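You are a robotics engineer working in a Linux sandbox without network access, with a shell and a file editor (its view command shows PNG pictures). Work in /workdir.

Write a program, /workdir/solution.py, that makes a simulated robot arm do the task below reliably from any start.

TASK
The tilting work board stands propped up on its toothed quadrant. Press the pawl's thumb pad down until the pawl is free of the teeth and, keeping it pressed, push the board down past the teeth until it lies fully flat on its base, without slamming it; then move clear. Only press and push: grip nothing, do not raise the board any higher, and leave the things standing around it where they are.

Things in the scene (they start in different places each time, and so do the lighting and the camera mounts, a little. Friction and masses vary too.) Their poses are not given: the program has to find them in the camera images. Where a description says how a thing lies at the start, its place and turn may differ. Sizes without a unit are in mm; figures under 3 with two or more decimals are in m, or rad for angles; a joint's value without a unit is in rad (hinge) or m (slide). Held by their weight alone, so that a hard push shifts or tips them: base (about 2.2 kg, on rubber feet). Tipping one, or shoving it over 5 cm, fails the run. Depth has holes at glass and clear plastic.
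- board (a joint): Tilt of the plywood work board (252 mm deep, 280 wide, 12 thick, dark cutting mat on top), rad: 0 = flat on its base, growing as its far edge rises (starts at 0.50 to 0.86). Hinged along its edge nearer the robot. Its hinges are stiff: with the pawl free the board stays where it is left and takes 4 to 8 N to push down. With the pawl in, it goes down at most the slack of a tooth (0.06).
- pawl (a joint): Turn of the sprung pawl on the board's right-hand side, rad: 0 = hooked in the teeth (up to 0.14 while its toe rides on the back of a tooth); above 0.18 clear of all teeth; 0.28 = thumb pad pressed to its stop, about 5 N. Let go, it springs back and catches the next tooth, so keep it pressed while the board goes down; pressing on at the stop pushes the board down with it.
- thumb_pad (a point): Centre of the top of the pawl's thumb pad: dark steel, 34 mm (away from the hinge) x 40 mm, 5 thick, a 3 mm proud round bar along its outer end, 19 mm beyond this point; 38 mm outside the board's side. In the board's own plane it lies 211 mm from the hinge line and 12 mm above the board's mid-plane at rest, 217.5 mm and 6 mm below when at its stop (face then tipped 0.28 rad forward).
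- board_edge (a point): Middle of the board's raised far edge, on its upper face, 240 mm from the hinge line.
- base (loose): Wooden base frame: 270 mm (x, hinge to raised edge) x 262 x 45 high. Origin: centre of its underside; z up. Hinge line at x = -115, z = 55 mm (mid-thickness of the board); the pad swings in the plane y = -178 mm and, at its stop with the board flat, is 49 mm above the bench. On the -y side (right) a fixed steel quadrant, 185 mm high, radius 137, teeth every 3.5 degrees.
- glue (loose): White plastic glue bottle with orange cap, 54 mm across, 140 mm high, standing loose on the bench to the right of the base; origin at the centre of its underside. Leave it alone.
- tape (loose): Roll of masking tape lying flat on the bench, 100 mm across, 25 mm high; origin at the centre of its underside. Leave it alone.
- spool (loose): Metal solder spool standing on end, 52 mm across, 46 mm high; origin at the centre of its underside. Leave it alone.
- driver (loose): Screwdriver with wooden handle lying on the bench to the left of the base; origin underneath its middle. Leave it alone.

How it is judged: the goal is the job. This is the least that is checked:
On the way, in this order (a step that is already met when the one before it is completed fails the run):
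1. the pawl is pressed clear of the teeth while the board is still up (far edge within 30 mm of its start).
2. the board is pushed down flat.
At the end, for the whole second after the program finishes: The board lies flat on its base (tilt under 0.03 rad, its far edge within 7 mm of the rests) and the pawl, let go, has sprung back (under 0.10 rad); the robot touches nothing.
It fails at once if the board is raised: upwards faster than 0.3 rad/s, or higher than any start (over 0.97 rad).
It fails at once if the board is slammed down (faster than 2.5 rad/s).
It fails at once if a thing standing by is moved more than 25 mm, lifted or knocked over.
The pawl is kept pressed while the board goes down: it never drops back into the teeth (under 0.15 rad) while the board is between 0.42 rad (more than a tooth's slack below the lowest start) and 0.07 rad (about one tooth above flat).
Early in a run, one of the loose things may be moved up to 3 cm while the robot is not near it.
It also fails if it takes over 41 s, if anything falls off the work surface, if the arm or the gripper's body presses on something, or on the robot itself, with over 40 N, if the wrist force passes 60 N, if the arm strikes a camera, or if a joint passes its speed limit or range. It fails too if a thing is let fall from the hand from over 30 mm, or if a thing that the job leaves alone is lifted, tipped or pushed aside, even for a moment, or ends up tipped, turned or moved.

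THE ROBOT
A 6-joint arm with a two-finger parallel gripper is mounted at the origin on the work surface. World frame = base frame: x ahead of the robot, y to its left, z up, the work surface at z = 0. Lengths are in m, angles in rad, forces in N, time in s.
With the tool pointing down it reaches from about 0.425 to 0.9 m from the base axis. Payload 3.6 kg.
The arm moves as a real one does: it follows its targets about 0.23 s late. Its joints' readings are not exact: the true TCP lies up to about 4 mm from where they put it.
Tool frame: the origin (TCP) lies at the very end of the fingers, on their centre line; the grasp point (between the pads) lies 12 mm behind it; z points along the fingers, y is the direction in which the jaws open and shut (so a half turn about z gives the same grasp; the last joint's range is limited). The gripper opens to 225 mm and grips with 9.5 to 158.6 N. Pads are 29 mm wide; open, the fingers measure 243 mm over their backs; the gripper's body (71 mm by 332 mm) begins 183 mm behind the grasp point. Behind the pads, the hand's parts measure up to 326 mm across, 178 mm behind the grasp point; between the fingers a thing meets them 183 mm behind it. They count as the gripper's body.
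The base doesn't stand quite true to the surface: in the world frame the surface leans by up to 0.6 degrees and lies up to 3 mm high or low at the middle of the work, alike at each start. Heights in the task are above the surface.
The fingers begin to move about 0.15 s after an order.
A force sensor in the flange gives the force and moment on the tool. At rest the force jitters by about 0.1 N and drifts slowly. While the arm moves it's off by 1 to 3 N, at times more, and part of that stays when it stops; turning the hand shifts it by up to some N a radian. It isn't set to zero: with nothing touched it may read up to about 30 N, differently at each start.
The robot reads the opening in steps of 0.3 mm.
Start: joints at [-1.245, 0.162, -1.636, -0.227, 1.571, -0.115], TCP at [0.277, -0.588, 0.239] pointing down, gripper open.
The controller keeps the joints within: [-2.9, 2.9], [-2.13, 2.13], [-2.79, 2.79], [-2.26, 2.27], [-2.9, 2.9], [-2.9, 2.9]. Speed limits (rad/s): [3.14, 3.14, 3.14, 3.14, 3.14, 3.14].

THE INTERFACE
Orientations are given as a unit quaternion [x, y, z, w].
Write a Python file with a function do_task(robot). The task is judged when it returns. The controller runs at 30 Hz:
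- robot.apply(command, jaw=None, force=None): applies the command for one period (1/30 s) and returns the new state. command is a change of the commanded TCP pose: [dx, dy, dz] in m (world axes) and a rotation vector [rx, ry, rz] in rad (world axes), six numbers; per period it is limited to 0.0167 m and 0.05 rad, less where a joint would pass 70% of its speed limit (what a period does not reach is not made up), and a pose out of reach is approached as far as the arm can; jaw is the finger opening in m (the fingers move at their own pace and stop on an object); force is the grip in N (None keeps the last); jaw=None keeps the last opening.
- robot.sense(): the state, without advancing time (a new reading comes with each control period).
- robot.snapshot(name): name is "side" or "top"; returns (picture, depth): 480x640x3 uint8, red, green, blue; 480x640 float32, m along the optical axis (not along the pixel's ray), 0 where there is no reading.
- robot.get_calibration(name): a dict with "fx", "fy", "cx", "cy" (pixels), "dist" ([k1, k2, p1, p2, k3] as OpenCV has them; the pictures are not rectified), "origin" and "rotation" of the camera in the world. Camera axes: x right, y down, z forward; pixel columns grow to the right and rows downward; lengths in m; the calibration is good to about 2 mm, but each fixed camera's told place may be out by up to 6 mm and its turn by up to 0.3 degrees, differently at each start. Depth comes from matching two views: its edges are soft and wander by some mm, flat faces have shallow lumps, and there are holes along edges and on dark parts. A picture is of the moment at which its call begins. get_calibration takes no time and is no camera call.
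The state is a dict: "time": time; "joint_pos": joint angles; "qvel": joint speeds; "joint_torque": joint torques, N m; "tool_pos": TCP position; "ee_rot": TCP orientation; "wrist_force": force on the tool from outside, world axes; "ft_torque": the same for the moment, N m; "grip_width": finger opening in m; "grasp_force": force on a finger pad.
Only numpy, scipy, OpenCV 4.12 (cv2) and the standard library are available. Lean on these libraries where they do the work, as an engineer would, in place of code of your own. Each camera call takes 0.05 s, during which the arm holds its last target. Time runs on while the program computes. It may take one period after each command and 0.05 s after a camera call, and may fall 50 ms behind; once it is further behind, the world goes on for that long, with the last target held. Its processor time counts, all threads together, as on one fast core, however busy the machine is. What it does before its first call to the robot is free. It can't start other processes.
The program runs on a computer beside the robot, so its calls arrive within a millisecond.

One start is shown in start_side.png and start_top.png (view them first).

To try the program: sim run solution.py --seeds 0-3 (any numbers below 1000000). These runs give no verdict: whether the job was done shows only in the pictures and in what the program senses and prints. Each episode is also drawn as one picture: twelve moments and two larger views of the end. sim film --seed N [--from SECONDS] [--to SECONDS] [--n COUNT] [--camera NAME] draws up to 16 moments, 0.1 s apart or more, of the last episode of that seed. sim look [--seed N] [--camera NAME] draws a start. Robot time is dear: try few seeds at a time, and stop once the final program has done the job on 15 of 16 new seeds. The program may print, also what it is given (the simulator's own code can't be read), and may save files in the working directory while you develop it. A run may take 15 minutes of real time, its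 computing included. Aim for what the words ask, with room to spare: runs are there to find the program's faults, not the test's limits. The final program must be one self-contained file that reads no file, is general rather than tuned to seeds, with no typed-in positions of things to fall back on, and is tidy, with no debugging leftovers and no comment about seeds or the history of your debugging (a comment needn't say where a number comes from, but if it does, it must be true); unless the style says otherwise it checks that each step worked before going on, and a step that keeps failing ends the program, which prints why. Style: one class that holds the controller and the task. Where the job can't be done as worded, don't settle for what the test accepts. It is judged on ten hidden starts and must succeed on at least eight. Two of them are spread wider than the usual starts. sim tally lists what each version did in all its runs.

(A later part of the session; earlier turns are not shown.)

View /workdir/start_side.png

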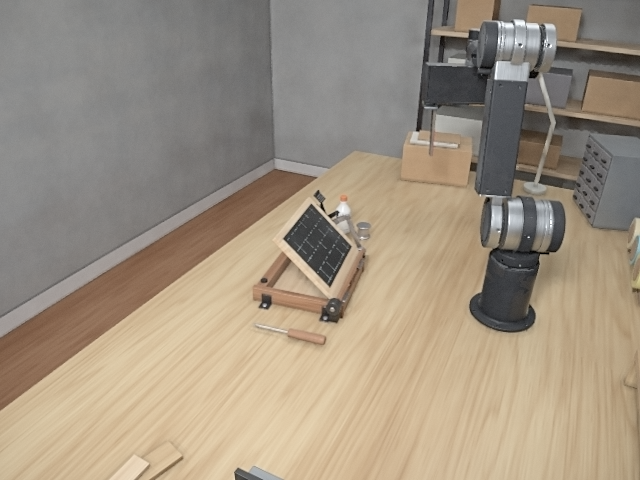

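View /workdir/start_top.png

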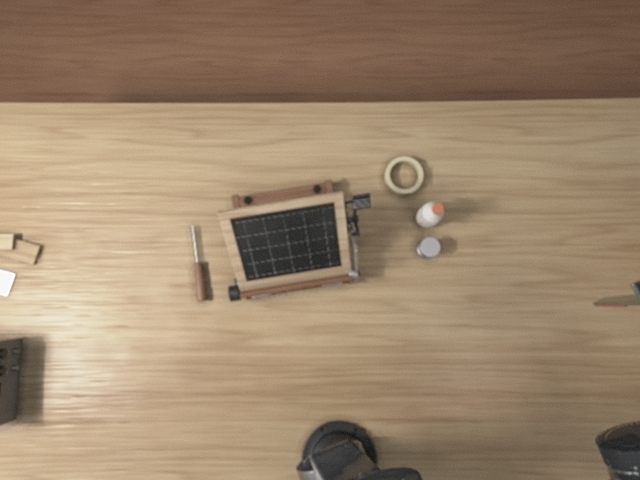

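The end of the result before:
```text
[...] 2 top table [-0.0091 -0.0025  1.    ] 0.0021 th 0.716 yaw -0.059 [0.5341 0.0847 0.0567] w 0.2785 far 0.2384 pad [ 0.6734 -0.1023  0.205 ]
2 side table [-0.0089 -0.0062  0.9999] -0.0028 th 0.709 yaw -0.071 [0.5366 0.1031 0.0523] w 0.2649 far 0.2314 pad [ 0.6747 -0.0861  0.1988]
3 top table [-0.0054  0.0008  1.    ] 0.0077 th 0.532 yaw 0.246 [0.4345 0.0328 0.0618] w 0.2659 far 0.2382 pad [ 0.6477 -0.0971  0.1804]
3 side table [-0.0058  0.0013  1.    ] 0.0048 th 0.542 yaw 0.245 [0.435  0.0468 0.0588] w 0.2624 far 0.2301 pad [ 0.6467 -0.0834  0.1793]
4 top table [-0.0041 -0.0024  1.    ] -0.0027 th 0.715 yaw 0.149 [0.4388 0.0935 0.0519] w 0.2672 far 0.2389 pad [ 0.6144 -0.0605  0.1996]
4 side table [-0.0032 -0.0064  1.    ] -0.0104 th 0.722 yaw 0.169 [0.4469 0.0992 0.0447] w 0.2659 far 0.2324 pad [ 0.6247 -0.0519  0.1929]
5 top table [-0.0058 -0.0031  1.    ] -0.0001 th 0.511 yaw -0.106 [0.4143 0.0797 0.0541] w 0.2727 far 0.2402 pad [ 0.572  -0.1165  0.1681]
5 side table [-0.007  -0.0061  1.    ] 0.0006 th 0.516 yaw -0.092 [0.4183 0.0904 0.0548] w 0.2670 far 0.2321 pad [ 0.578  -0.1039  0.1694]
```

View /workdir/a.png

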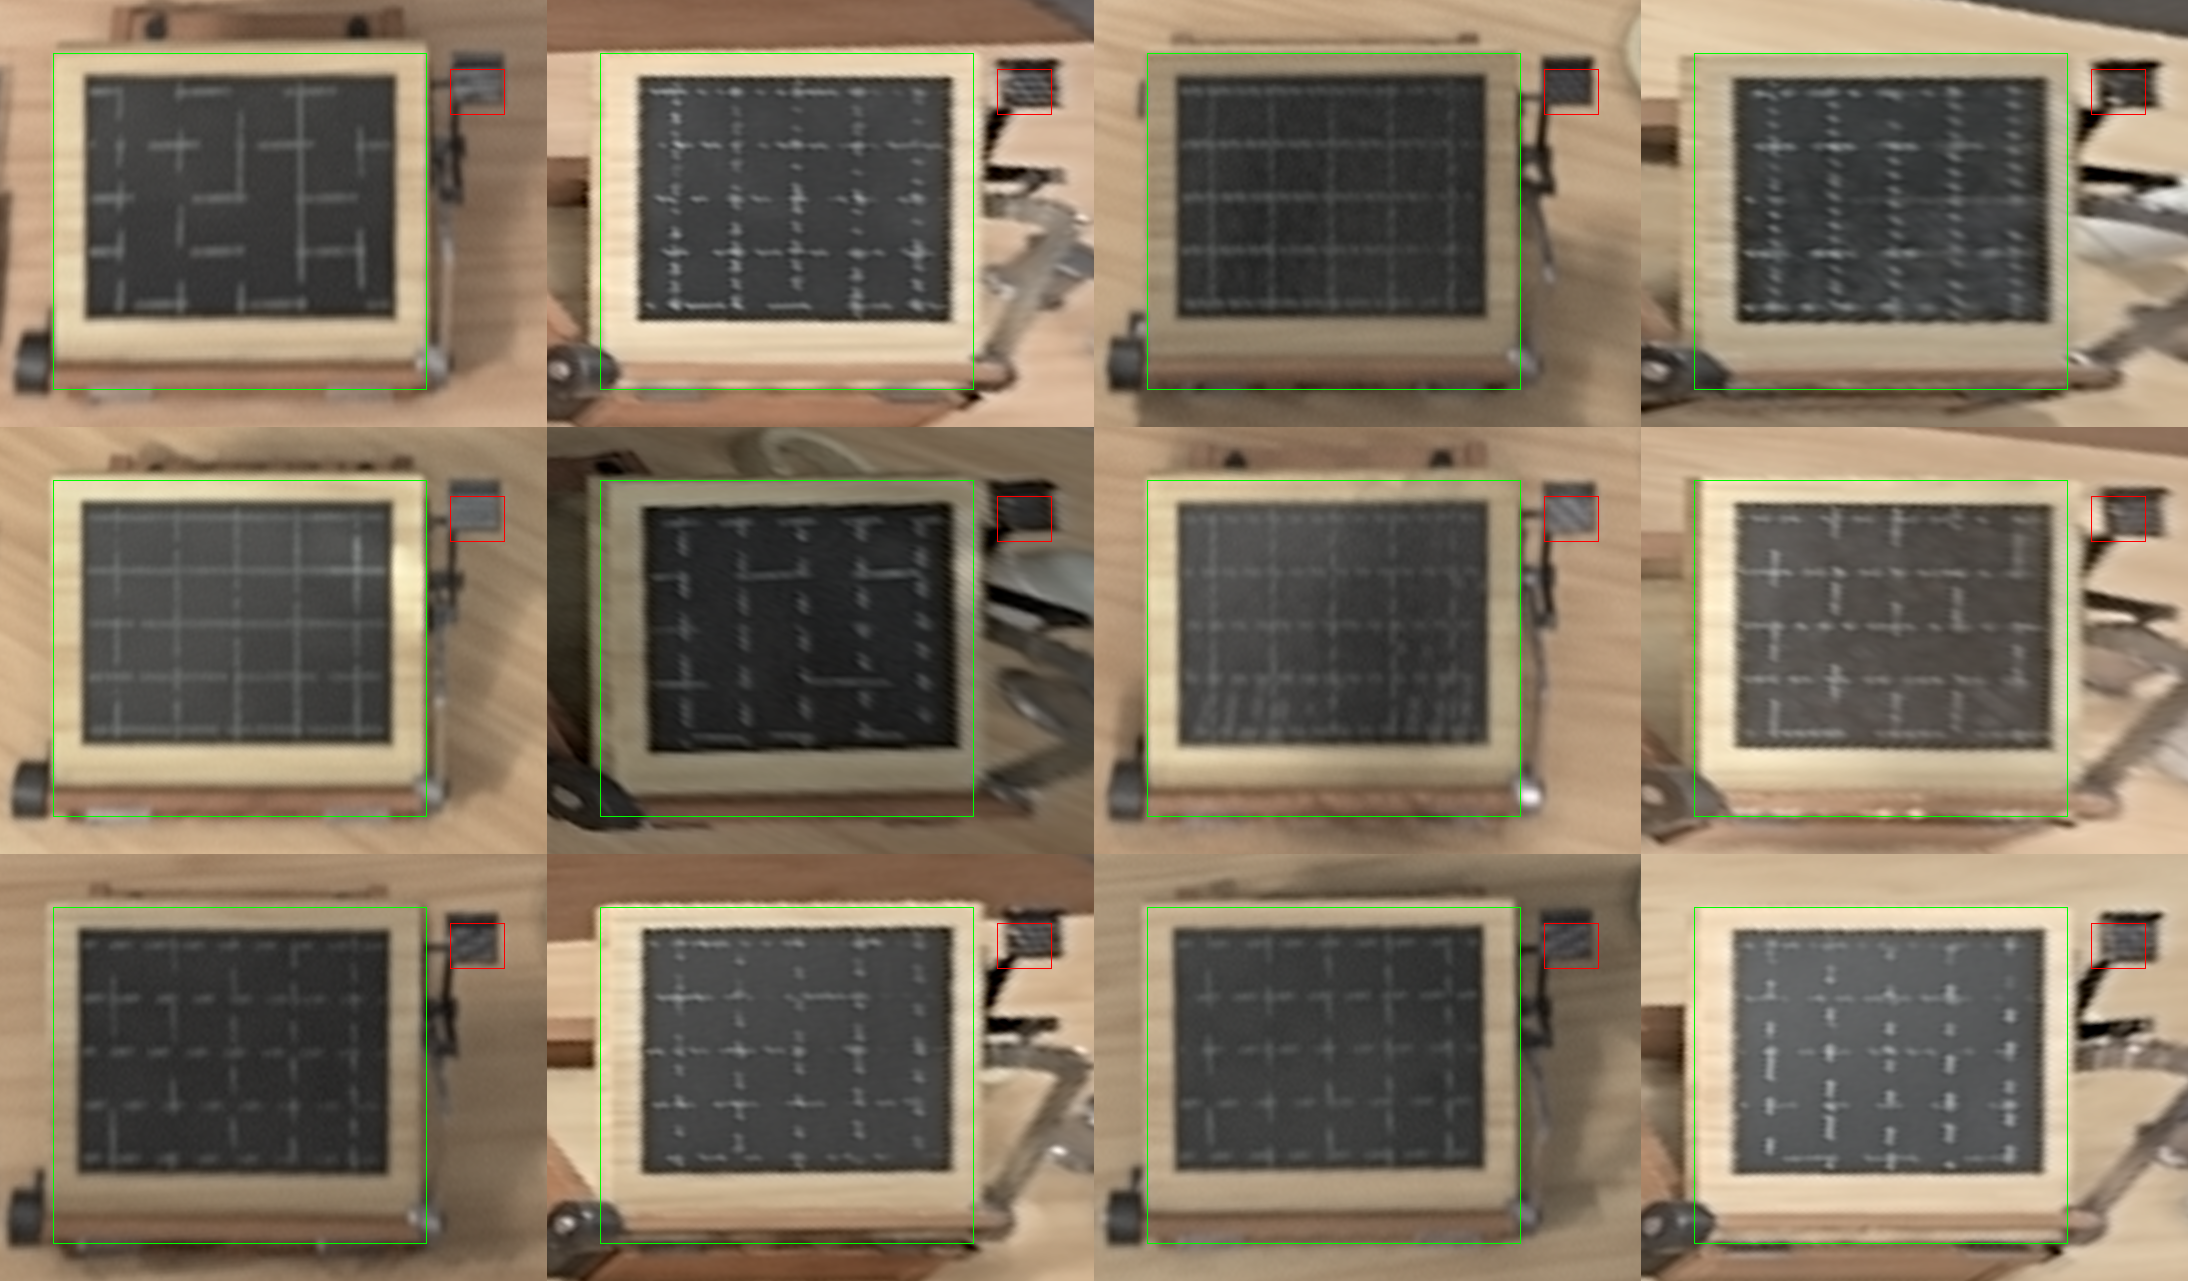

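```bash
cd /workdir; cat > solution.py <<'E'
"""Lower a ratcheted work board by pressing its pawl's thumb pad with shut fingers.

The board is located from the plane of its face (depth) and the outline of its
cutting mat (colour). The flat end of the fingers then presses the pad to its
stop and follows it round the hinge until the board is felt to land.
"""
from collections import namedtuple

import cv2
import numpy as np
from scipy import ndimage, optimize
from scipy.spatial.transform import Rotation

DT = 1 / 30
UP = np.array([0.0, 0.0, 1.0])
CAMERAS = ("top", "side")

# Board frame: origin mid-hinge, x to the far edge, y to the left, z out of the face.
HINGE_HEIGHT = 0.055
MAT_CENTRE = np.array([0.1315, 0.0, 0.006])
MAT_HALF = np.array([0.091, 0.116])
# Top of the bar on the thumb pad's outer end, with the pawl at rest and at its stop.
BAR_REST = np.array([0.230, -0.178, 0.015])
BAR_STOP = np.array([0.236, -0.178, -0.008])

INSET = 0.008           # the fingertip's centre starts this far inside the bar
CREEP = 0.008           # outward slide per rad, so that friction holds the pawl open
HOVER = 0.035           # gap between fingertip and pad before and after pressing
TRAVEL_HEIGHT = 0.33    # fingertip height that clears the board at any tilt
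FLAT = 0.03

TOUCH_FORCE = 1.5
LAND_FORCE = 5.0        # rise over the sliding force that tells the board has landed
JAM_FORCE = 25.0
ATTEMPTS = 3

Board = namedtuple("Board", "hinge yaw tilt")


class StepFailed(Exception):
    """A step did not have the effect it should."""


class BoardLowerer:
    def __init__(self, robot):
        self.robot = robot
        self.state = robot.sense()
        self.adopt_pose()
        self.home = (self.pos, self.rot)
        self.zero = self.state["wrist_force"]
        self.cameras = {name: self.camera_model(name) for name in CAMERAS}

    # ---- vision ----

    def camera_model(self, name):
        cal = self.robot.get_calibration(name)
        matrix = np.array([[cal["fx"], 0, cal["cx"]], [0, cal["fy"], cal["cy"]], [0, 0, 1]])
        rotation = Rotation.from_quat(cal["rotation"])
        pixels = np.stack(np.meshgrid(np.arange(640.0), np.arange(480.0)), -1)
        rays = cv2.undistortPoints(pixels.reshape(-1, 1, 2), matrix, cal["dist"])[:, 0]
        rays = rotation.apply(np.c_[rays, np.ones(len(rays))]).reshape(480, 640, 3)
        return dict(cal, matrix=matrix, rotation=rotation, rays=rays)

    def capture(self, name):
        """Red channel (wood is bright in it, the mat dark) and depth, over three frames."""
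        pictures, depths = map(np.array, zip(*(self.robot.snapshot(name) for _ in range(3))))
        depth = depths.sum(0) / np.maximum((depths > 0).sum(0), 1)
        return pictures[..., 0].mean(0), depth

    @staticmethod
    def sample(camera, image, points):
        """Values of an image at the pixels that see the given world points."""
        local = camera["rotation"].inv().apply(points - camera["origin"])
        pixels, _ = cv2.projectPoints(local, np.zeros(3), np.zeros(3),
                                      camera["matrix"], camera["dist"])
        return ndimage.map_coordinates(image, pixels[:, 0, ::-1].T, order=1, mode="nearest")

    @staticmethod
    def fit_plane(points, tolerance=0.004):
        """Centre, upward normal and inliers of the dominant plane among the points."""
        if len(points) < 400:
            raise StepFailed("too few depth readings")
        rng = np.random.default_rng(0)
        a, b, c = rng.choice(points, (3, 150))
        normals = np.cross(b - a, c - a) + 1e-12 * UP
        normals /= np.linalg.norm(normals, axis=1, keepdims=True)
        gaps = rng.choice(points, 1000) @ normals.T - (a * normals).sum(1)
        best = (abs(gaps) < tolerance).sum(0).argmax()
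        centre, normal = a[best], normals[best]
        for _ in range(3):
            inliers = points[abs((points - centre) @ normal) < tolerance]
            centre, normal = inliers.mean(0), np.linalg.eigh(np.cov(inliers.T))[1][:, 0]
        return centre, normal * np.sign(normal[2])

    def fit_mat(self, camera, red, hidden, centre, normal, yaw):
        """Slide the mat's outline over the face until it lies on dark-to-bright edges.

        Returns the mat's centre, its yaw and the share of the outline that was seen.
        """
        left = np.cross(normal, [np.cos(yaw), np.sin(yaw), 0])
        left /= np.linalg.norm(left)
        axes = np.array([np.cross(left, normal), left])
        outward = np.repeat([[1, 0], [-1, 0], [0, 1], [0, -1]], 30, axis=0)
        along = np.tile(np.linspace(-0.9, 0.9, 30), 4)[:, None] * outward[:, ::-1]
        outline, outward = ((outward + along) * MAT_HALF) @ axes, outward @ axes
        red = cv2.GaussianBlur(red, (0, 0), 0.8)

        def contrast(pose, reach):
            turn = Rotation.from_rotvec(normal * pose[2] / MAT_HALF[1])
            edge = centre + pose[:2] @ axes + turn.apply(outline)
            step = reach * turn.apply(outward)
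            wood, mat = self.sample(camera, red, np.r_[edge + step, edge - step]).reshape(2, -1)
            return (wood - mat) / (wood + mat + 1) * (1 - self.sample(camera, hidden, edge))

        shifts = np.arange(-0.08, 0.081, 0.008)
        pose = max((np.array([u, v, 0]) for u in shifts for v in shifts),
                   key=lambda p: contrast(p, 0.010).sum())
        for reach in (0.006, 0.002):
            pose = optimize.minimize(
                lambda p: -contrast(p, reach).mean(), pose, method="Nelder-Mead",
                options={"initial_simplex": pose + reach * np.eye(4, 3), "xatol": 1e-4}).x
        seen = (contrast(pose, 0.006) > 0.1).reshape(2, -1).mean(1)
        if seen.min() < 0.4:
            raise StepFailed("the mat's outline is not clear")
        left = Rotation.from_rotvec(normal * pose[2] / MAT_HALF[1]).apply(left)
        return centre + pose[:2] @ axes, np.arctan2(-left[0], left[1]), seen.mean()

    def view_board(self, name, previous):
        """The board as one camera sees it, and a weight for that view."""
        camera = self.cameras[name]
        red, depth = self.capture(name)
        points = camera["origin"] + camera["rays"] * depth[..., None]
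        x, y, z = np.moveaxis(points, -1, 0)
        in_reach = (depth > 0) & (x > 0.2) & (np.hypot(x, y) < 1.0)
        bench, vertical = self.fit_plane(points[in_reach & (abs(z) < 0.025)][::5])
        height = (points - bench) @ vertical

        raised = in_reach & (height > 0.05) & (height < 0.28)
        raised = ndimage.binary_opening(ndimage.binary_closing(raised, iterations=2), iterations=4)
        labels, _ = ndimage.label(raised)
        largest = labels == 1 + np.bincount(labels.ravel(), minlength=2)[1:].argmax()
        face = ndimage.binary_erosion(largest, iterations=3) & in_reach
        centre, normal = self.fit_plane(points[face], 0.003)

        uphill = vertical * (normal @ vertical) - normal
        yaw = previous.yaw if previous else np.arctan2(uphill[1], uphill[0])
        hidden = ndimage.binary_dilation((depth > 0) & ((points - centre) @ normal > 0.04),
                                         iterations=5)
        centre, yaw, seen = self.fit_mat(camera, red, hidden.astype(float), centre, normal, yaw)
        tilt = np.arcsin(uphill @ [np.cos(yaw), np.sin(yaw), 0])
        hinge = centre - self.board_rotation(yaw, tilt).apply(MAT_CENTRE)
        print("VIEW", name, hinge.round(4), round(yaw, 3), round(tilt, 3), round(seen, 2), round((hinge - bench) @ vertical, 4))
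        if abs((hinge - bench) @ vertical - HINGE_HEIGHT) > 0.01:
            raise StepFailed("the hinge is not at its height above the bench")
        sight = camera["origin"] - centre
        return Board(hinge, yaw, tilt), seen * (normal @ sight) / np.linalg.norm(sight)

    def find_board(self, previous=None):
        """The weighted mean of the views of the cameras that can see the board."""
        views, problems = [], []
        for name in CAMERAS:
            try:
                views.append(self.view_board(name, previous))
            except StepFailed as problem:
                problems.append(f"{name} camera: {problem}")
        if not views:
            raise StepFailed(f"board not found ({'; '.join(problems)})")
        boards, weights = zip(*views)
        hinge, yaw, tilt = (np.average(part, 0, weights) for part in zip(*boards))
        # The bench's nominal height is more exact than the cameras' calibration.
        return Board(np.r_[hinge[:2], HINGE_HEIGHT], yaw, tilt)

    # ---- geometry ----

    @staticmethod
    def board_rotation(yaw, tilt):
        return Rotation.from_euler("ZY", [yaw, -tilt])

    def adopt_pose(self):
        self.pos = np.array(self.state["tool_pos"])
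        self.rot = Rotation.from_quat(self.state["ee_rot"])
E
cat > t.py <<'E'
import pickle,time,solution as S,itertools
class Rb:
    def __init__(s,d): s.d=d;s.i=0
    def sense(s): return s.d['s']
    def get_calibration(s,n): return s.d[n+'_cal']
    def snapshot(s,n): s.i+=1;return s.d[n][s.i%len(s.d[n])]
for i in range(6):
    b=S.BoardLowerer(Rb(pickle.load(open(f'data/s{i}.pkl','rb'))));t=time.process_time();print(b.find_board(),time.process_time()-t)
E
OMP_NUM_THREADS=1 python3 t.py
```

```text
VIEW top [0.4865 0.127  0.0551] -0.034 0.791 1.0 0.0557
VIEW side [0.4816 0.1229 0.0456] -0.028 0.794 1.0 0.055
Board(hinge=array([0.48428045, 0.12518245, 0.055     ]), yaw=np.float64(-0.03148057840883166), tilt=np.float64(0.7927225583790781)) 0.247889026
VIEW top [0.359  0.2332 0.0556] 0.464 0.61 1.0 0.0562
VIEW side [0.3631 0.2243 0.0499] 0.46 0.627 1.0 0.0532
Board(hinge=array([0.36039103, 0.23017871, 0.055     ]), yaw=np.float64(0.46271236061323917), tilt=np.float64(0.6156627491854014)) 0.23826651799999998
VIEW top [0.534  0.0901 0.0574] -0.062 0.718 1.0 0.0558
VIEW side [0.5371 0.0941 0.0535] -0.064 0.717 1.0 0.056
Board(hinge=array([0.53538584, 0.09187013, 0.055     ]), yaw=np.float64(-0.06306512121863382), tilt=np.float64(0.7174395548913074)) 0.24062324299999993
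VIEW top [0.4353 0.0354 0.0622] 0.248 0.538 1.0 0.0554
VIEW side [0.4355 0.0391 0.0581] 0.243 0.545 1.0 0.0545
Board(hinge=array([0.43534409, 0.03670896, 0.055     ]), yaw=np.float64(0.2466545861538059), tilt=np.float64(0.5406132943235521)) 0.24626325400000004
VIEW top [0.4398 0.0944 0.0526] 0.151 0.719 1.0 0.056
VIEW side [0.4478 0.0899 0.0442] 0.166 0.725 1.0 0.0545
Board(hinge=array([0.44292514, 0.09262303, 0.055     ]), yaw=np.float64(0.15682777580284568), tilt=np.float64(0.7215545647183672)) 0.24612827400000015
VIEW top [0.4173 0.0827 0.0548] -0.099 0.519 1.0 0.0558
VIEW side [0.418  0.0848 0.0551] -0.09 0.521 1.0 0.0553
Board(hinge=array([0.41756417, 0.0835218 , 0.055     ]), yaw=np.float64(-0.09545438939968984), tilt=np.float64(0.5200884587152182)) 0.2471380449999998
```

```bash
cd /workdir; python3 - <<'E'
s=open('solution.py').read()
s=s[:s.index("    def adopt_pose")]
s+='''    def pad_pose(self, board, travel):
        """Tool pose after the fingertip has pushed the pad through `travel` metres.

        Negative travel hovers over the pad, the first STROKE turns the pawl to its
        stop, and the rest turns the board. The hand leans with the pad, so that the
        end of the fingers lies on the bar, where it has most leverage on the pawl.
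        """
        lowered = max(travel - STROKE, 0) / BAR_STOP[0]
        tilt = board.tilt - lowered
        bar = BAR_REST + (BAR_STOP - BAR_REST) * np.clip(travel / STROKE, 0, 1)
        rot = self.board_rotation(board.yaw, 0.8 * tilt - 0.1) * Rotation.from_euler("x", np.pi)
        contact = board.hinge + self.board_rotation(board.yaw, tilt).apply(bar)
        return contact + rot.apply([CREEP * lowered - INSET, 0, min(travel, 0)]), rot

    # ---- motion ----

    def adopt_pose(self):
        self.pos = np.array(self.state["tool_pos"])
        self.rot = Rotation.from_quat(self.state["ee_rot"])

    def step(self, pos, rot):
        command = np.r_[pos - self.pos, (rot * self.rot.inv()).as_rotvec()]
        self.state = self.robot.apply(command, jaw=0.0, force=40.0)
        self.pos, self.rot = pos, rot
        LOG.append(np.r_[self.state["time"], getattr(self, "travel", -1), pos, self.state["tool_pos"], rot.inv().apply(self.state["wrist_force"] - self.zero), self.state["joint_pos"]])  #DBG

    def hold(self, seconds):
        """Stand still; returns the mean wrist force."""
        forces = []
        for _ in range(round(seconds / DT)):
            self.step(self.pos, self.rot)
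            forces.append(self.state["wrist_force"])
        return np.mean(forces, axis=0)

    def move(self, pos, rot, speed=0.35, turn_speed=1.0):
        """A smooth straight move through free space."""
        start, start_rot = self.pos, self.rot
        turn = (rot * start_rot.inv()).as_rotvec()
        seconds = max(np.linalg.norm(pos - start) / speed, np.linalg.norm(turn) / turn_speed, 0.3)
        for phase in np.linspace(0, np.pi, int(seconds * np.pi / 2 / DT) + 2)[1:]:
            share = (1 - np.cos(phase)) / 2
            self.step(start + share * (pos - start), Rotation.from_rotvec(share * turn) * start_rot)

    def arrive(self, pos, rot):
        """Move, and check that the arm has come to rest at the pose."""
        for _ in range(ATTEMPTS):
            self.move(pos, rot, speed=0.2)
            self.hold(0.5)
            if np.linalg.norm(self.state["tool_pos"] - pos) < 0.003:
                return
            self.adopt_pose()
        raise StepFailed("the arm does not reach its target")

    def push(self):
        """Force with which the fingers press along their length."""
        return (self.zero - self.state["wrist_force"]) @ self.rot.apply(UP)

    def slide(self, board, goal, speed, limit=np.inf):
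        """Follow the pad's path to `goal`; True if the push reached `limit` first."""
        while self.travel != goal:
            if self.push() > limit:
                return True
            self.travel = np.clip(goal, self.travel - speed * DT, self.travel + speed * DT)
            self.step(*self.pad_pose(board, self.travel))
        return False

    # ---- task ----

    def approach(self, board):
        """Hover over the pad; the board is located again there, in case it was moved."""
        self.travel = -HOVER
        pos, rot = self.pad_pose(board, self.travel)
        self.move(np.r_[self.pos[:2], TRAVEL_HEIGHT], self.rot)
        self.move(np.r_[pos[:2], TRAVEL_HEIGHT], rot)
        self.arrive(pos, rot)
        board = self.find_board(board)
        self.arrive(*self.pad_pose(board, self.travel))
        self.zero = self.hold(0.2)
        return board

    def run(self):
        board = self.find_board()
        board = self.approach(board)
        print(board, self.state)
        flat = STROKE + board.tilt * BAR_STOP[0]
        print("flat", flat)
        self.slide(board, STROKE, 0.02, 18)
        self.slide(board, flat - 0.015, 0.04, 18)
        self.slide(board, flat + 0.015, 0.008, 14)
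        self.hold(0.5)
        self.move(self.pos + UP * 0.05, self.rot, 0.05)
        self.move(np.r_[self.pos[:2], TRAVEL_HEIGHT], self.rot)
        self.hold(.4)
        print(self.find_board(board))


LOG = []  #DBG
def do_task(robot):
    BoardLowerer(robot).run()
    np.save("data/log_%08d.npy" % int(abs(robot.get_calibration("top")["origin"][0]) * 1e7), LOG)  #DBG
'''
s=s.replace("\nINSET =","STROKE = BAR_REST[2] - BAR_STOP[2]\n\nINSET =")
open('solution.py','w').write(s)
E
cat > pl.py <<'E'
import numpy as np,cv2,glob,os,sys
fs=sorted(glob.glob('data/log_*'),key=os.path.getmtime)[-int(sys.argv[1]):];out=[]
for f in fs:
    L=np.load(f);im=np.full((330,1000,3),255,np.uint8)
    X=lambda t:t*33;Y=lambda v:230-v*9
    for v in range(-10,26,5): cv2.line(im,(0,Y(v)),(1000,Y(v)),(210,)*3 if v else (0,0,0));cv2.putText(im,str(v),(0,Y(v)),0,.4,(0,0,0))
    for t in range(0,30,2): cv2.putText(im,str(t),(X(t),328),0,.4,(0,0,0))
    for v,c in((L[:,8],(0,0,255)),(L[:,9],(0,160,0)),(-L[:,10],(255,0,0)),(np.maximum(L[:,1],-.05)*100,(120,120,120))):
        cv2.polylines(im,[np.c_[X(L[:,0]),Y(v)].astype(np.int32)],False,c,1,cv2.LINE_AA)
    cv2.putText(im,f,(40,20),0,.5,(0,0,0));out.append(im)
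if len(out)>4:
    if len(out)%2: out.append(out[0]*0)
    h=len(out)//2;cv2.imwrite('a.png',np.hstack([np.vstack(out[:h]),np.vstack(out[h:])]))
else: cv2.imwrite('a.png',np.vstack(out))
E
sim run solution.py --seeds 0-1; python3 pl.py 2; ls pics
```

View /workdir/a.png

```text
seed 0: ran (21.02 s, 0.49 s of it while the program computed)
  peaks (forces smoothed over 0.04 s; joint_speed as a share of its limit): {'wrist_N': 22.32, 'joint_speed': 0.28}
  printed:
    VIEW top [0.4864 0.1272 0.0554] -0.035 0.791 1.0 0.0559
    VIEW side [0.4821 0.1231 0.045 ] -0.029 0.8 1.0 0.0543
    VIEW top [0.486  0.1265 0.055 ] -0.034 0.79 0.63 0.0555
    VIEW side [0.4819 0.1233 0.0451] -0.028 0.799 1.0 0.0544
    Board(hinge=array([0.48371748, 0.1247012 , 0.055     ]), yaw=np.float64(-0.0306343985313644), tilt=np.float64(0.7952721216573251)) {'time': 6.5417, 'joint_pos': array([-0.30914919, -0.13547512, -2.46067959, -1.27396066,  1.71153294,
           -0.24040785]), 'qvel': array([-0.00484219, -0.00092938,  0.00074955,  0.00104603,  0.00209478,
           -0.00417261]), 'joint_torque': array([-13.02350106, -34.77477311,  18.31829153, -13.1635412 ,
             2.3645922 ,  -1.86431567]), 'tool_pos': array([ 0.6040016 , -0.05729791,  0.25572855]), 'ee_rot': array([ 0.96410692, -0.01507919,  0.26505374,  0.00412148]), 'wrist_force': array([ -4.43692106,   1.94139606, -11.00413542]), 'ft_torque': array([0.0034873 , 2.25700064, 0.08342297]), 'grasp_force': 0.0, 'grip_width': 0.000566}
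    flat 0.2106842207111287
    VIEW top [0.4873 0.1273 0.0571] -0.035 0.0 1.0 0.0577
    VIEW side [0.4811 0.1257 0.0485] -0.04 -0.007 1.0 0.0578
    Board(hinge=array([0.48513814, 0.12670839, 0.055     ]), yaw=np.float64(-0.03682583580034312), tilt=np.float64(-0.002516245746860874))
seed 1: ran (21.02 s, 0.52 s of it while the program computed)
  peaks (forces smoothed over 0.04 s; joint_speed as a share of its limit): {'wrist_N': 31.38, 'joint_speed': 0.29}
  printed:
    VIEW top [0.3591 0.2333 0.0555] 0.464 0.61 1.0 0.0561
    VIEW side [0.3629 0.2243 0.0502] 0.462 0.626 1.0 0.0534
    VIEW top [0.3604 0.2322 0.0561] 0.474 0.607 0.6 0.0567
    VIEW side [0.3629 0.2246 0.0501] 0.461 0.627 1.0 0.0534
    Board(hinge=array([0.36155402, 0.22867524, 0.055     ]), yaw=np.float64(0.46795552497985077), tilt=np.float64(0.6159839817387204)) {'time': 7.525, 'joint_pos': array([-1.50141865e-03, -1.28973353e-01, -2.32510480e+00, -9.80294262e-01,
            1.74505452e+00, -4.38650517e-01]), 'qvel': array([-0.00534643, -0.00090935,  0.00739679, -0.00160379,  0.00147511,
           -0.00153172]), 'joint_torque': array([-12.92176307,  -2.80742946,  53.37214398, -11.76069537,
             2.52713426,  -1.8530235 ]), 'tool_pos': array([0.5829416 , 0.14114729, 0.22967645]), 'ee_rot': array([ 0.95389684,  0.22762015,  0.19033568, -0.04519096]), 'wrist_force': array([-0.64473189,  2.6265736 , -0.04377872]), 'ft_torque': array([-0.65717303,  1.255015  ,  0.03841108]), 'grasp_force': 0.0, 'grip_width': 0.000566}
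    flat 0.168372219690338
    VIEW top [0.3604 0.233  0.0575] 0.468 0.0 0.58 0.0581
    VIEW side [0.3624 0.2245 0.0533] 0.466 0.008 1.0 0.0565
    Board(hinge=array([0.36142017, 0.22870125, 0.055     ]), yaw=np.float64(0.46724173995035245), tilt=np.float64(0.004393815763833261))
seed 0 drawn, picture: /workdir/pics/film_8_0.png
seed 1 drawn, picture: /workdir/pics/film_8_1.png
2 run
film_8_0.png
film_8_1.png
```

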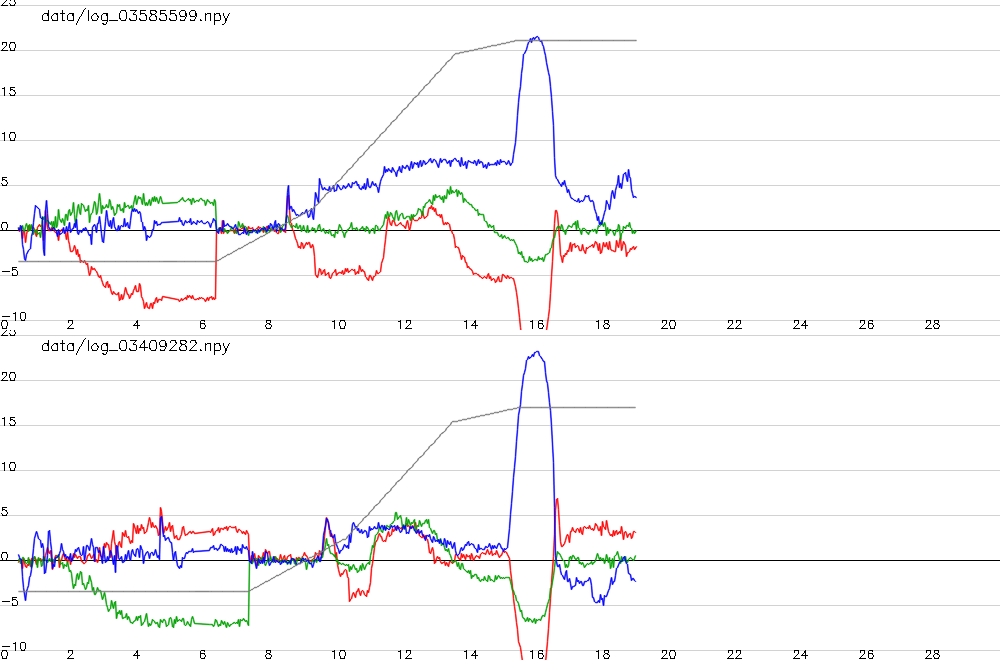

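View /workdir/pics/film_8_0.png

```bash
cd /workdir; sim film --seed 0 --from 8 --to 16 --n 6; sim film --seed 0 --from 8 --to 16 --n 4 --camera x; python3 -c "
import numpy as np
np.set_printoptions(precision=4,suppress=True,linewidth=200)
for f in ('03585599','03409282'):
  L=np.load('data/log_%s.npy'%f)
  print(np.c_[L[:,:2],(L[:,5:8]-L[:,2:5])*1e3,L[:,8:]][100::12].round(3))
"
```

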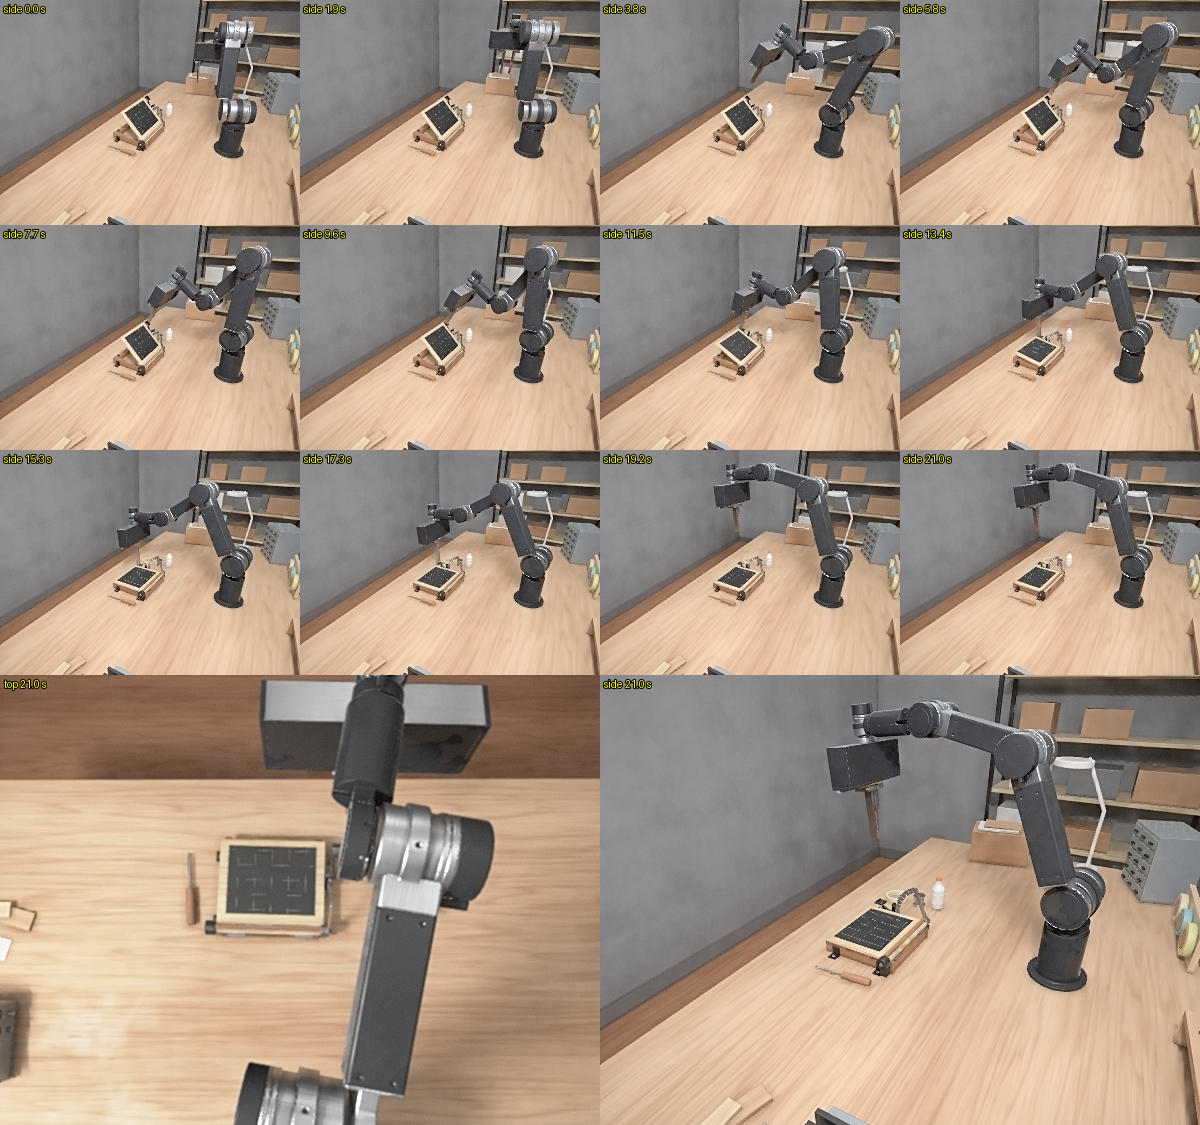

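```text
picture: /workdir/pics/part_0_0.png
[[  3.883  -0.035  -3.717  -6.162   6.617  -7.119   2.769  -0.25   -0.322  -0.292  -2.29   -0.946   1.715  -0.241]
 [  4.283  -0.035   0.827  -0.498  37.005  -7.378   3.223  -0.958  -0.308  -0.23   -2.363  -1.084   1.711  -0.239]
 [  4.683  -0.035   0.25   -0.116   3.472  -8.138   3.668  -1.08   -0.307  -0.143  -2.453  -1.26    1.71   -0.239]
 [  5.508  -0.035   0.199  -0.223   0.485  -7.642   3.357  -1.06   -0.307  -0.136  -2.46   -1.274   1.71   -0.237]
 [  5.908  -0.035   0.286   0.21    0.062  -7.708   3.104  -0.779  -0.307  -0.135  -2.46   -1.274   1.71   -0.238]
 [  6.308  -0.035   0.221   0.265  -0.051  -7.783   3.148  -0.824  -0.308  -0.136  -2.461  -1.274   1.71   -0.239]
 [  6.708  -0.032  -1.462  -0.26    2.869  -0.411   0.024   0.017  -0.309  -0.135  -2.461  -1.274   1.712  -0.241]
 [  7.108  -0.024  -2.311  -1.167   4.775  -0.442  -0.28   -0.341  -0.309  -0.113  -2.465  -1.302   1.712  -0.241]
 [  7.508  -0.016  -2.018  -0.035   4.382  -0.087  -0.185   0.174  -0.306  -0.082  -2.47   -1.337   1.712  -0.241]
 [  7.908  -0.008  -2.101   0.012   4.292   0.229  -0.065  -0.094  -0.302  -0.052  -2.474  -1.371   1.709  -0.235]
 [  8.308   0.     -2.277  -0.173   4.145  -0.168   0.399  -0.733  -0.299  -0.022  -2.477  -1.405   1.707  -0.232]
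 [  8.708   0.008  -5.527   0.295   0.751   3.688   1.589  -4.177  -0.296   0.007  -2.477  -1.433   1.705  -0.229]
 [  9.108   0.016  -4.96    0.178   1.182  -2.042   0.448  -1.664  -0.291   0.037  -2.465  -1.451   1.703  -0.225]
 [  9.508   0.024  -3.74   -0.133   2.813  -1.959   0.008  -1.121  -0.287   0.065  -2.453  -1.469   1.701  -0.222]
 [  9.908   0.04   -4.247  -0.583   9.538  -4.907  -0.189  -4.551  -0.277   0.087  -2.409  -1.427   1.689  -0.216]
 [ 10.308   0.056  -3.658  -0.678  10.142  -4.739   0.384  -4.529  -0.262   0.112  -2.337  -1.33    1.672  -0.209]
 [ 10.708   0.072  -3.035  -0.69   10.403  -4.471   0.218  -5.212  -0.25    0.143  -2.264  -1.236   1.655  -0.202]
 [ 11.108   0.088  -2.37   -0.73   10.664  -5.236   0.415  -4.857  -0.238   0.177  -2.192  -1.146   1.64   -0.195]
 [ 11.508   0.104  -1.654  -0.775  10.915  -4.776  -0.108  -4.804  -0.228   0.215  -2.12   -1.06    1.627  -0.189]
 [ 11.908   0.12   -1.66   -0.773  10.398   1.083   1.478  -6.945  -0.219   0.256  -2.047  -0.971   1.615  -0.183]
 [ 12.308   0.136  -1.433  -0.682  10.142   0.668   1.495  -7.139  -0.211   0.299  -1.977  -0.889   1.603  -0.177]
 [ 12.708   0.152  -1.294  -0.664   9.829   1.401   2.32   -7.529  -0.204   0.344  -1.906  -0.808   1.592  -0.172]
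 [ 13.108   0.168  -1.204  -0.577   9.492   2.296   2.831  -7.462  -0.198   0.39   -1.835  -0.729   1.583  -0.166]
 [ 13.508   0.184  -1.123  -0.389   9.131   0.837   3.491  -7.872  -0.192   0.437  -1.765  -0.652   1.574  -0.161]
 [ 13.908   0.196  -0.726  -0.336   5.236  -1.966   4.438  -7.705  -0.187   0.485  -1.696  -0.576   1.565  -0.156]
 [ 14.308   0.2    -0.302   0.032   2.101  -4.575   2.449  -7.489  -0.185   0.505  -1.667  -0.546   1.563  -0.154]
 [ 14.708   0.203  -0.066   0.171   2.141  -5.299   0.956  -7.236  -0.184   0.515  -1.652  -0.531   1.561  -0.153]
 [ 15.108   0.206   0.105   0.086   2.223  -5.165  -0.592  -7.354  -0.183   0.525  -1.638  -0.516   1.56   -0.152]
 [ 15.508   0.209   0.145  -0.006   2.261  -5.291  -1.075  -7.336  -0.182   0.535  -1.624  -0.501   1.558  -0.151]
 [ 15.908   0.211   0.562  -0.069   1.84  -13.852  -3.51  -19.583  -0.181   0.543  -1.61   -0.487   1.556  -0.15 ]
 [ 16.308   0.211   0.641  -0.038   1.123 -15.185  -2.978 -21.353  -0.181   0.544  -1.608  -0.485   1.556  -0.15 ]
 [ 16.708   0.211   0.193  -0.019  -8.602  -5.205  -1.966 -14.687  -0.181   0.544  -1.603  -0.475   1.556  -0.15 ]
 [ 17.108   0.211  -1.054  -0.083 -13.052  -2.984  -0.098  -5.531  -0.181   0.526  -1.585  -0.437   1.555  -0.15 ]
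 [ 17.508   0.211   0.05   -0.321  -7.769  -1.736   1.016  -3.127  -0.181   0.501  -1.559  -0.39    1.555  -0.15 ]
 [ 17.908   0.211   0.077  -0.307  -5.918  -1.815  -0.126  -3.219  -0.181   0.489  -1.543  -0.363   1.555  -0.15 ]
 [ 18.308   0.211   0.325  -0.351 -62.785  -1.883   0.813  -1.988  -0.181   0.451  -1.467  -0.248   1.555  -0.15 ]
 [ 18.708   0.211   2.408  -0.723 -56.072  -1.656  -0.183  -5.161  -0.181   0.401  -1.186   0.081   1.555  -0.15 ]
 [ 19.108   0.211   0.466  -0.347   2.202  -2.003   0.309  -5.7    -0.181   0.403  -0.978   0.278   1.555  -0.15 ]]
[[  3.892  -0.035 -19.984 -49.008   5.254   2.589  -6.29   -1.088  -0.225  -0.407  -2.111  -0.433   1.75   -0.411]
 [  4.292  -0.035 -13.802 -25.887   1.751   3.903  -7.319  -1.307  -0.073  -0.323  -2.112  -0.555   1.75   -0.417]
 [  4.692  -0.035  -2.378  -4.389   3.81    3.586  -6.806  -0.702  -0.007  -0.266  -2.098  -0.614   1.744  -0.43 ]
 [  5.092  -0.035   3.264  -0.306  44.276   3.755  -7.171  -2.537   0.     -0.231  -2.162  -0.723   1.743  -0.432]
 [  5.492  -0.035   3.235  -0.191  14.089   2.856  -6.782   0.852   0.     -0.149  -2.299  -0.941   1.743  -0.432]
 [  5.892  -0.035   0.717  -0.481   1.689   2.948  -7.046  -0.918   0.     -0.133  -2.326  -0.979   1.742  -0.432]
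 [  6.725  -0.035  -1.34   -0.037  -0.223   3.445  -6.766  -1.672   0.     -0.131  -2.328  -0.98    1.742  -0.434]
 [  7.125  -0.035  -1.621   0.546  -1.402   3.718  -7.009  -1.505   0.     -0.129  -2.328  -0.98    1.744  -0.438]
 [  7.525  -0.035  -0.159  -0.055   0.276   2.847  -7.223  -1.015  -0.002  -0.129  -2.325  -0.98    1.745  -0.439]
 [  7.925  -0.027   0.116  -1.585   6.119  -0.17    0.091   0.006  -0.002  -0.118  -2.325  -0.992   1.745  -0.439]
 [  8.325  -0.019  -0.304  -1.894   5.685   0.334  -0.125   0.124   0.     -0.097  -2.335  -1.025   1.745  -0.439]
 [  8.725  -0.011  -1.361  -0.279   4.837   0.411  -0.445   0.419   0.005  -0.074  -2.345  -1.057   1.745  -0.432]
 [  9.125  -0.003  -1.397  -0.942   4.636  -0.026  -0.226  -0.071   0.008  -0.05   -2.353  -1.089   1.742  -0.429]
 [  9.525   0.005  -2.763  -1.695   3.64    0.148   0.02    0.104   0.012  -0.026  -2.358  -1.119   1.741  -0.425]
 [  9.925   0.013  -4.141  -1.982   2.407   4.426   1.591  -4.524   0.017   0.001  -2.358  -1.145   1.739  -0.42 ]
 [ 10.325   0.021  -5.066  -1.948   0.988  -1.818  -0.395  -1.09    0.023   0.029  -2.354  -1.166   1.736  -0.415]
 [ 10.725   0.034  -2.097  -2.379   9.434  -3.577  -0.547  -4.22    0.032   0.056  -2.334  -1.177   1.729  -0.408]
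 [ 11.125   0.05   -1.797  -2.422  10.384  -3.417  -0.432  -2.551   0.054   0.095  -2.272  -1.111   1.702  -0.394]
 [ 11.525   0.066  -1.78   -2.341   9.952   2.637   3.55   -3.553   0.074   0.137  -2.204  -1.033   1.676  -0.379]
 [ 11.925   0.082  -1.554  -2.239   9.811   3.163   4.282  -3.761   0.093   0.181  -2.139  -0.962   1.652  -0.366]
 [ 12.325   0.098  -1.857  -1.683   9.206   4.087   4.677  -2.951   0.109   0.226  -2.074  -0.89    1.63   -0.354]
 [ 12.725   0.114  -1.898  -1.36    8.873   2.681   4.364  -2.998   0.124   0.272  -2.009  -0.82    1.61   -0.342]
 [ 13.125   0.13   -1.771  -1.116   8.67    0.946   3.281  -2.594   0.137   0.319  -1.945  -0.751   1.591  -0.33 ]
 [ 13.525   0.146  -1.205  -0.436   8.913  -0.224   1.125  -1.426   0.149   0.367  -1.881  -0.684   1.574  -0.319]
 [ 13.925   0.155  -0.36   -0.036   3.758   0.207  -0.944  -0.677   0.158   0.411  -1.822  -0.622   1.559  -0.309]
 [ 14.325   0.158  -0.014  -0.098   2.374   0.36   -1.757  -1.675   0.161   0.426  -1.803  -0.602   1.554  -0.306]
 [ 14.725   0.161   0.007  -0.163   2.261   0.634  -2.157  -1.494   0.163   0.436  -1.79   -0.589   1.55   -0.304]
 [ 15.125   0.165   0.058  -0.274   2.254   0.324  -1.881  -1.879   0.165   0.446  -1.777  -0.576   1.547  -0.302]
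 [ 15.525   0.168   0.314  -0.204   2.632  -3.094  -3.384  -7.66    0.167   0.455  -1.764  -0.562   1.544  -0.3  ]
 [ 15.925   0.169   0.733  -0.058   2.23  -13.034  -6.838 -21.29    0.169   0.462  -1.752  -0.55    1.541  -0.298]
 [ 16.325   0.169   0.797  -0.028   1.247 -14.039  -6.622 -23.123   0.169   0.463  -1.751  -0.549   1.541  -0.298]
 [ 16.725   0.169   0.222  -0.251  -9.474  -2.515  -3.049 -14.916   0.169   0.463  -1.744  -0.536   1.54   -0.298]
 [ 17.125   0.169  -1.048  -0.715 -12.857   2.174  -0.807   1.461   0.169   0.44   -1.725  -0.493   1.54   -0.298]
 [ 17.525   0.169   0.093  -0.516  -7.234   3.363   0.25    2.248   0.169   0.414  -1.7    -0.445   1.54   -0.298]
 [ 17.925   0.169   0.082  -0.476  -9.225   3.377  -0.208   2.88    0.169   0.402  -1.684  -0.418   1.54   -0.298]
 [ 18.325   0.169   0.572  -0.43  -65.98    3.594  -0.336   3.948   0.169   0.352  -1.594  -0.277   1.54   -0.298]
 [ 18.725   0.169   2.408  -0.135 -51.571   2.816   0.967   0.87    0.169   0.296  -1.311   0.06    1.54   -0.298]
 [ 19.125   0.169   0.257  -0.45   -0.049   2.381   0.192   2.305   0.169   0.295  -1.139   0.23    1.54   -0.298]]
refused: cameras: side, top
```

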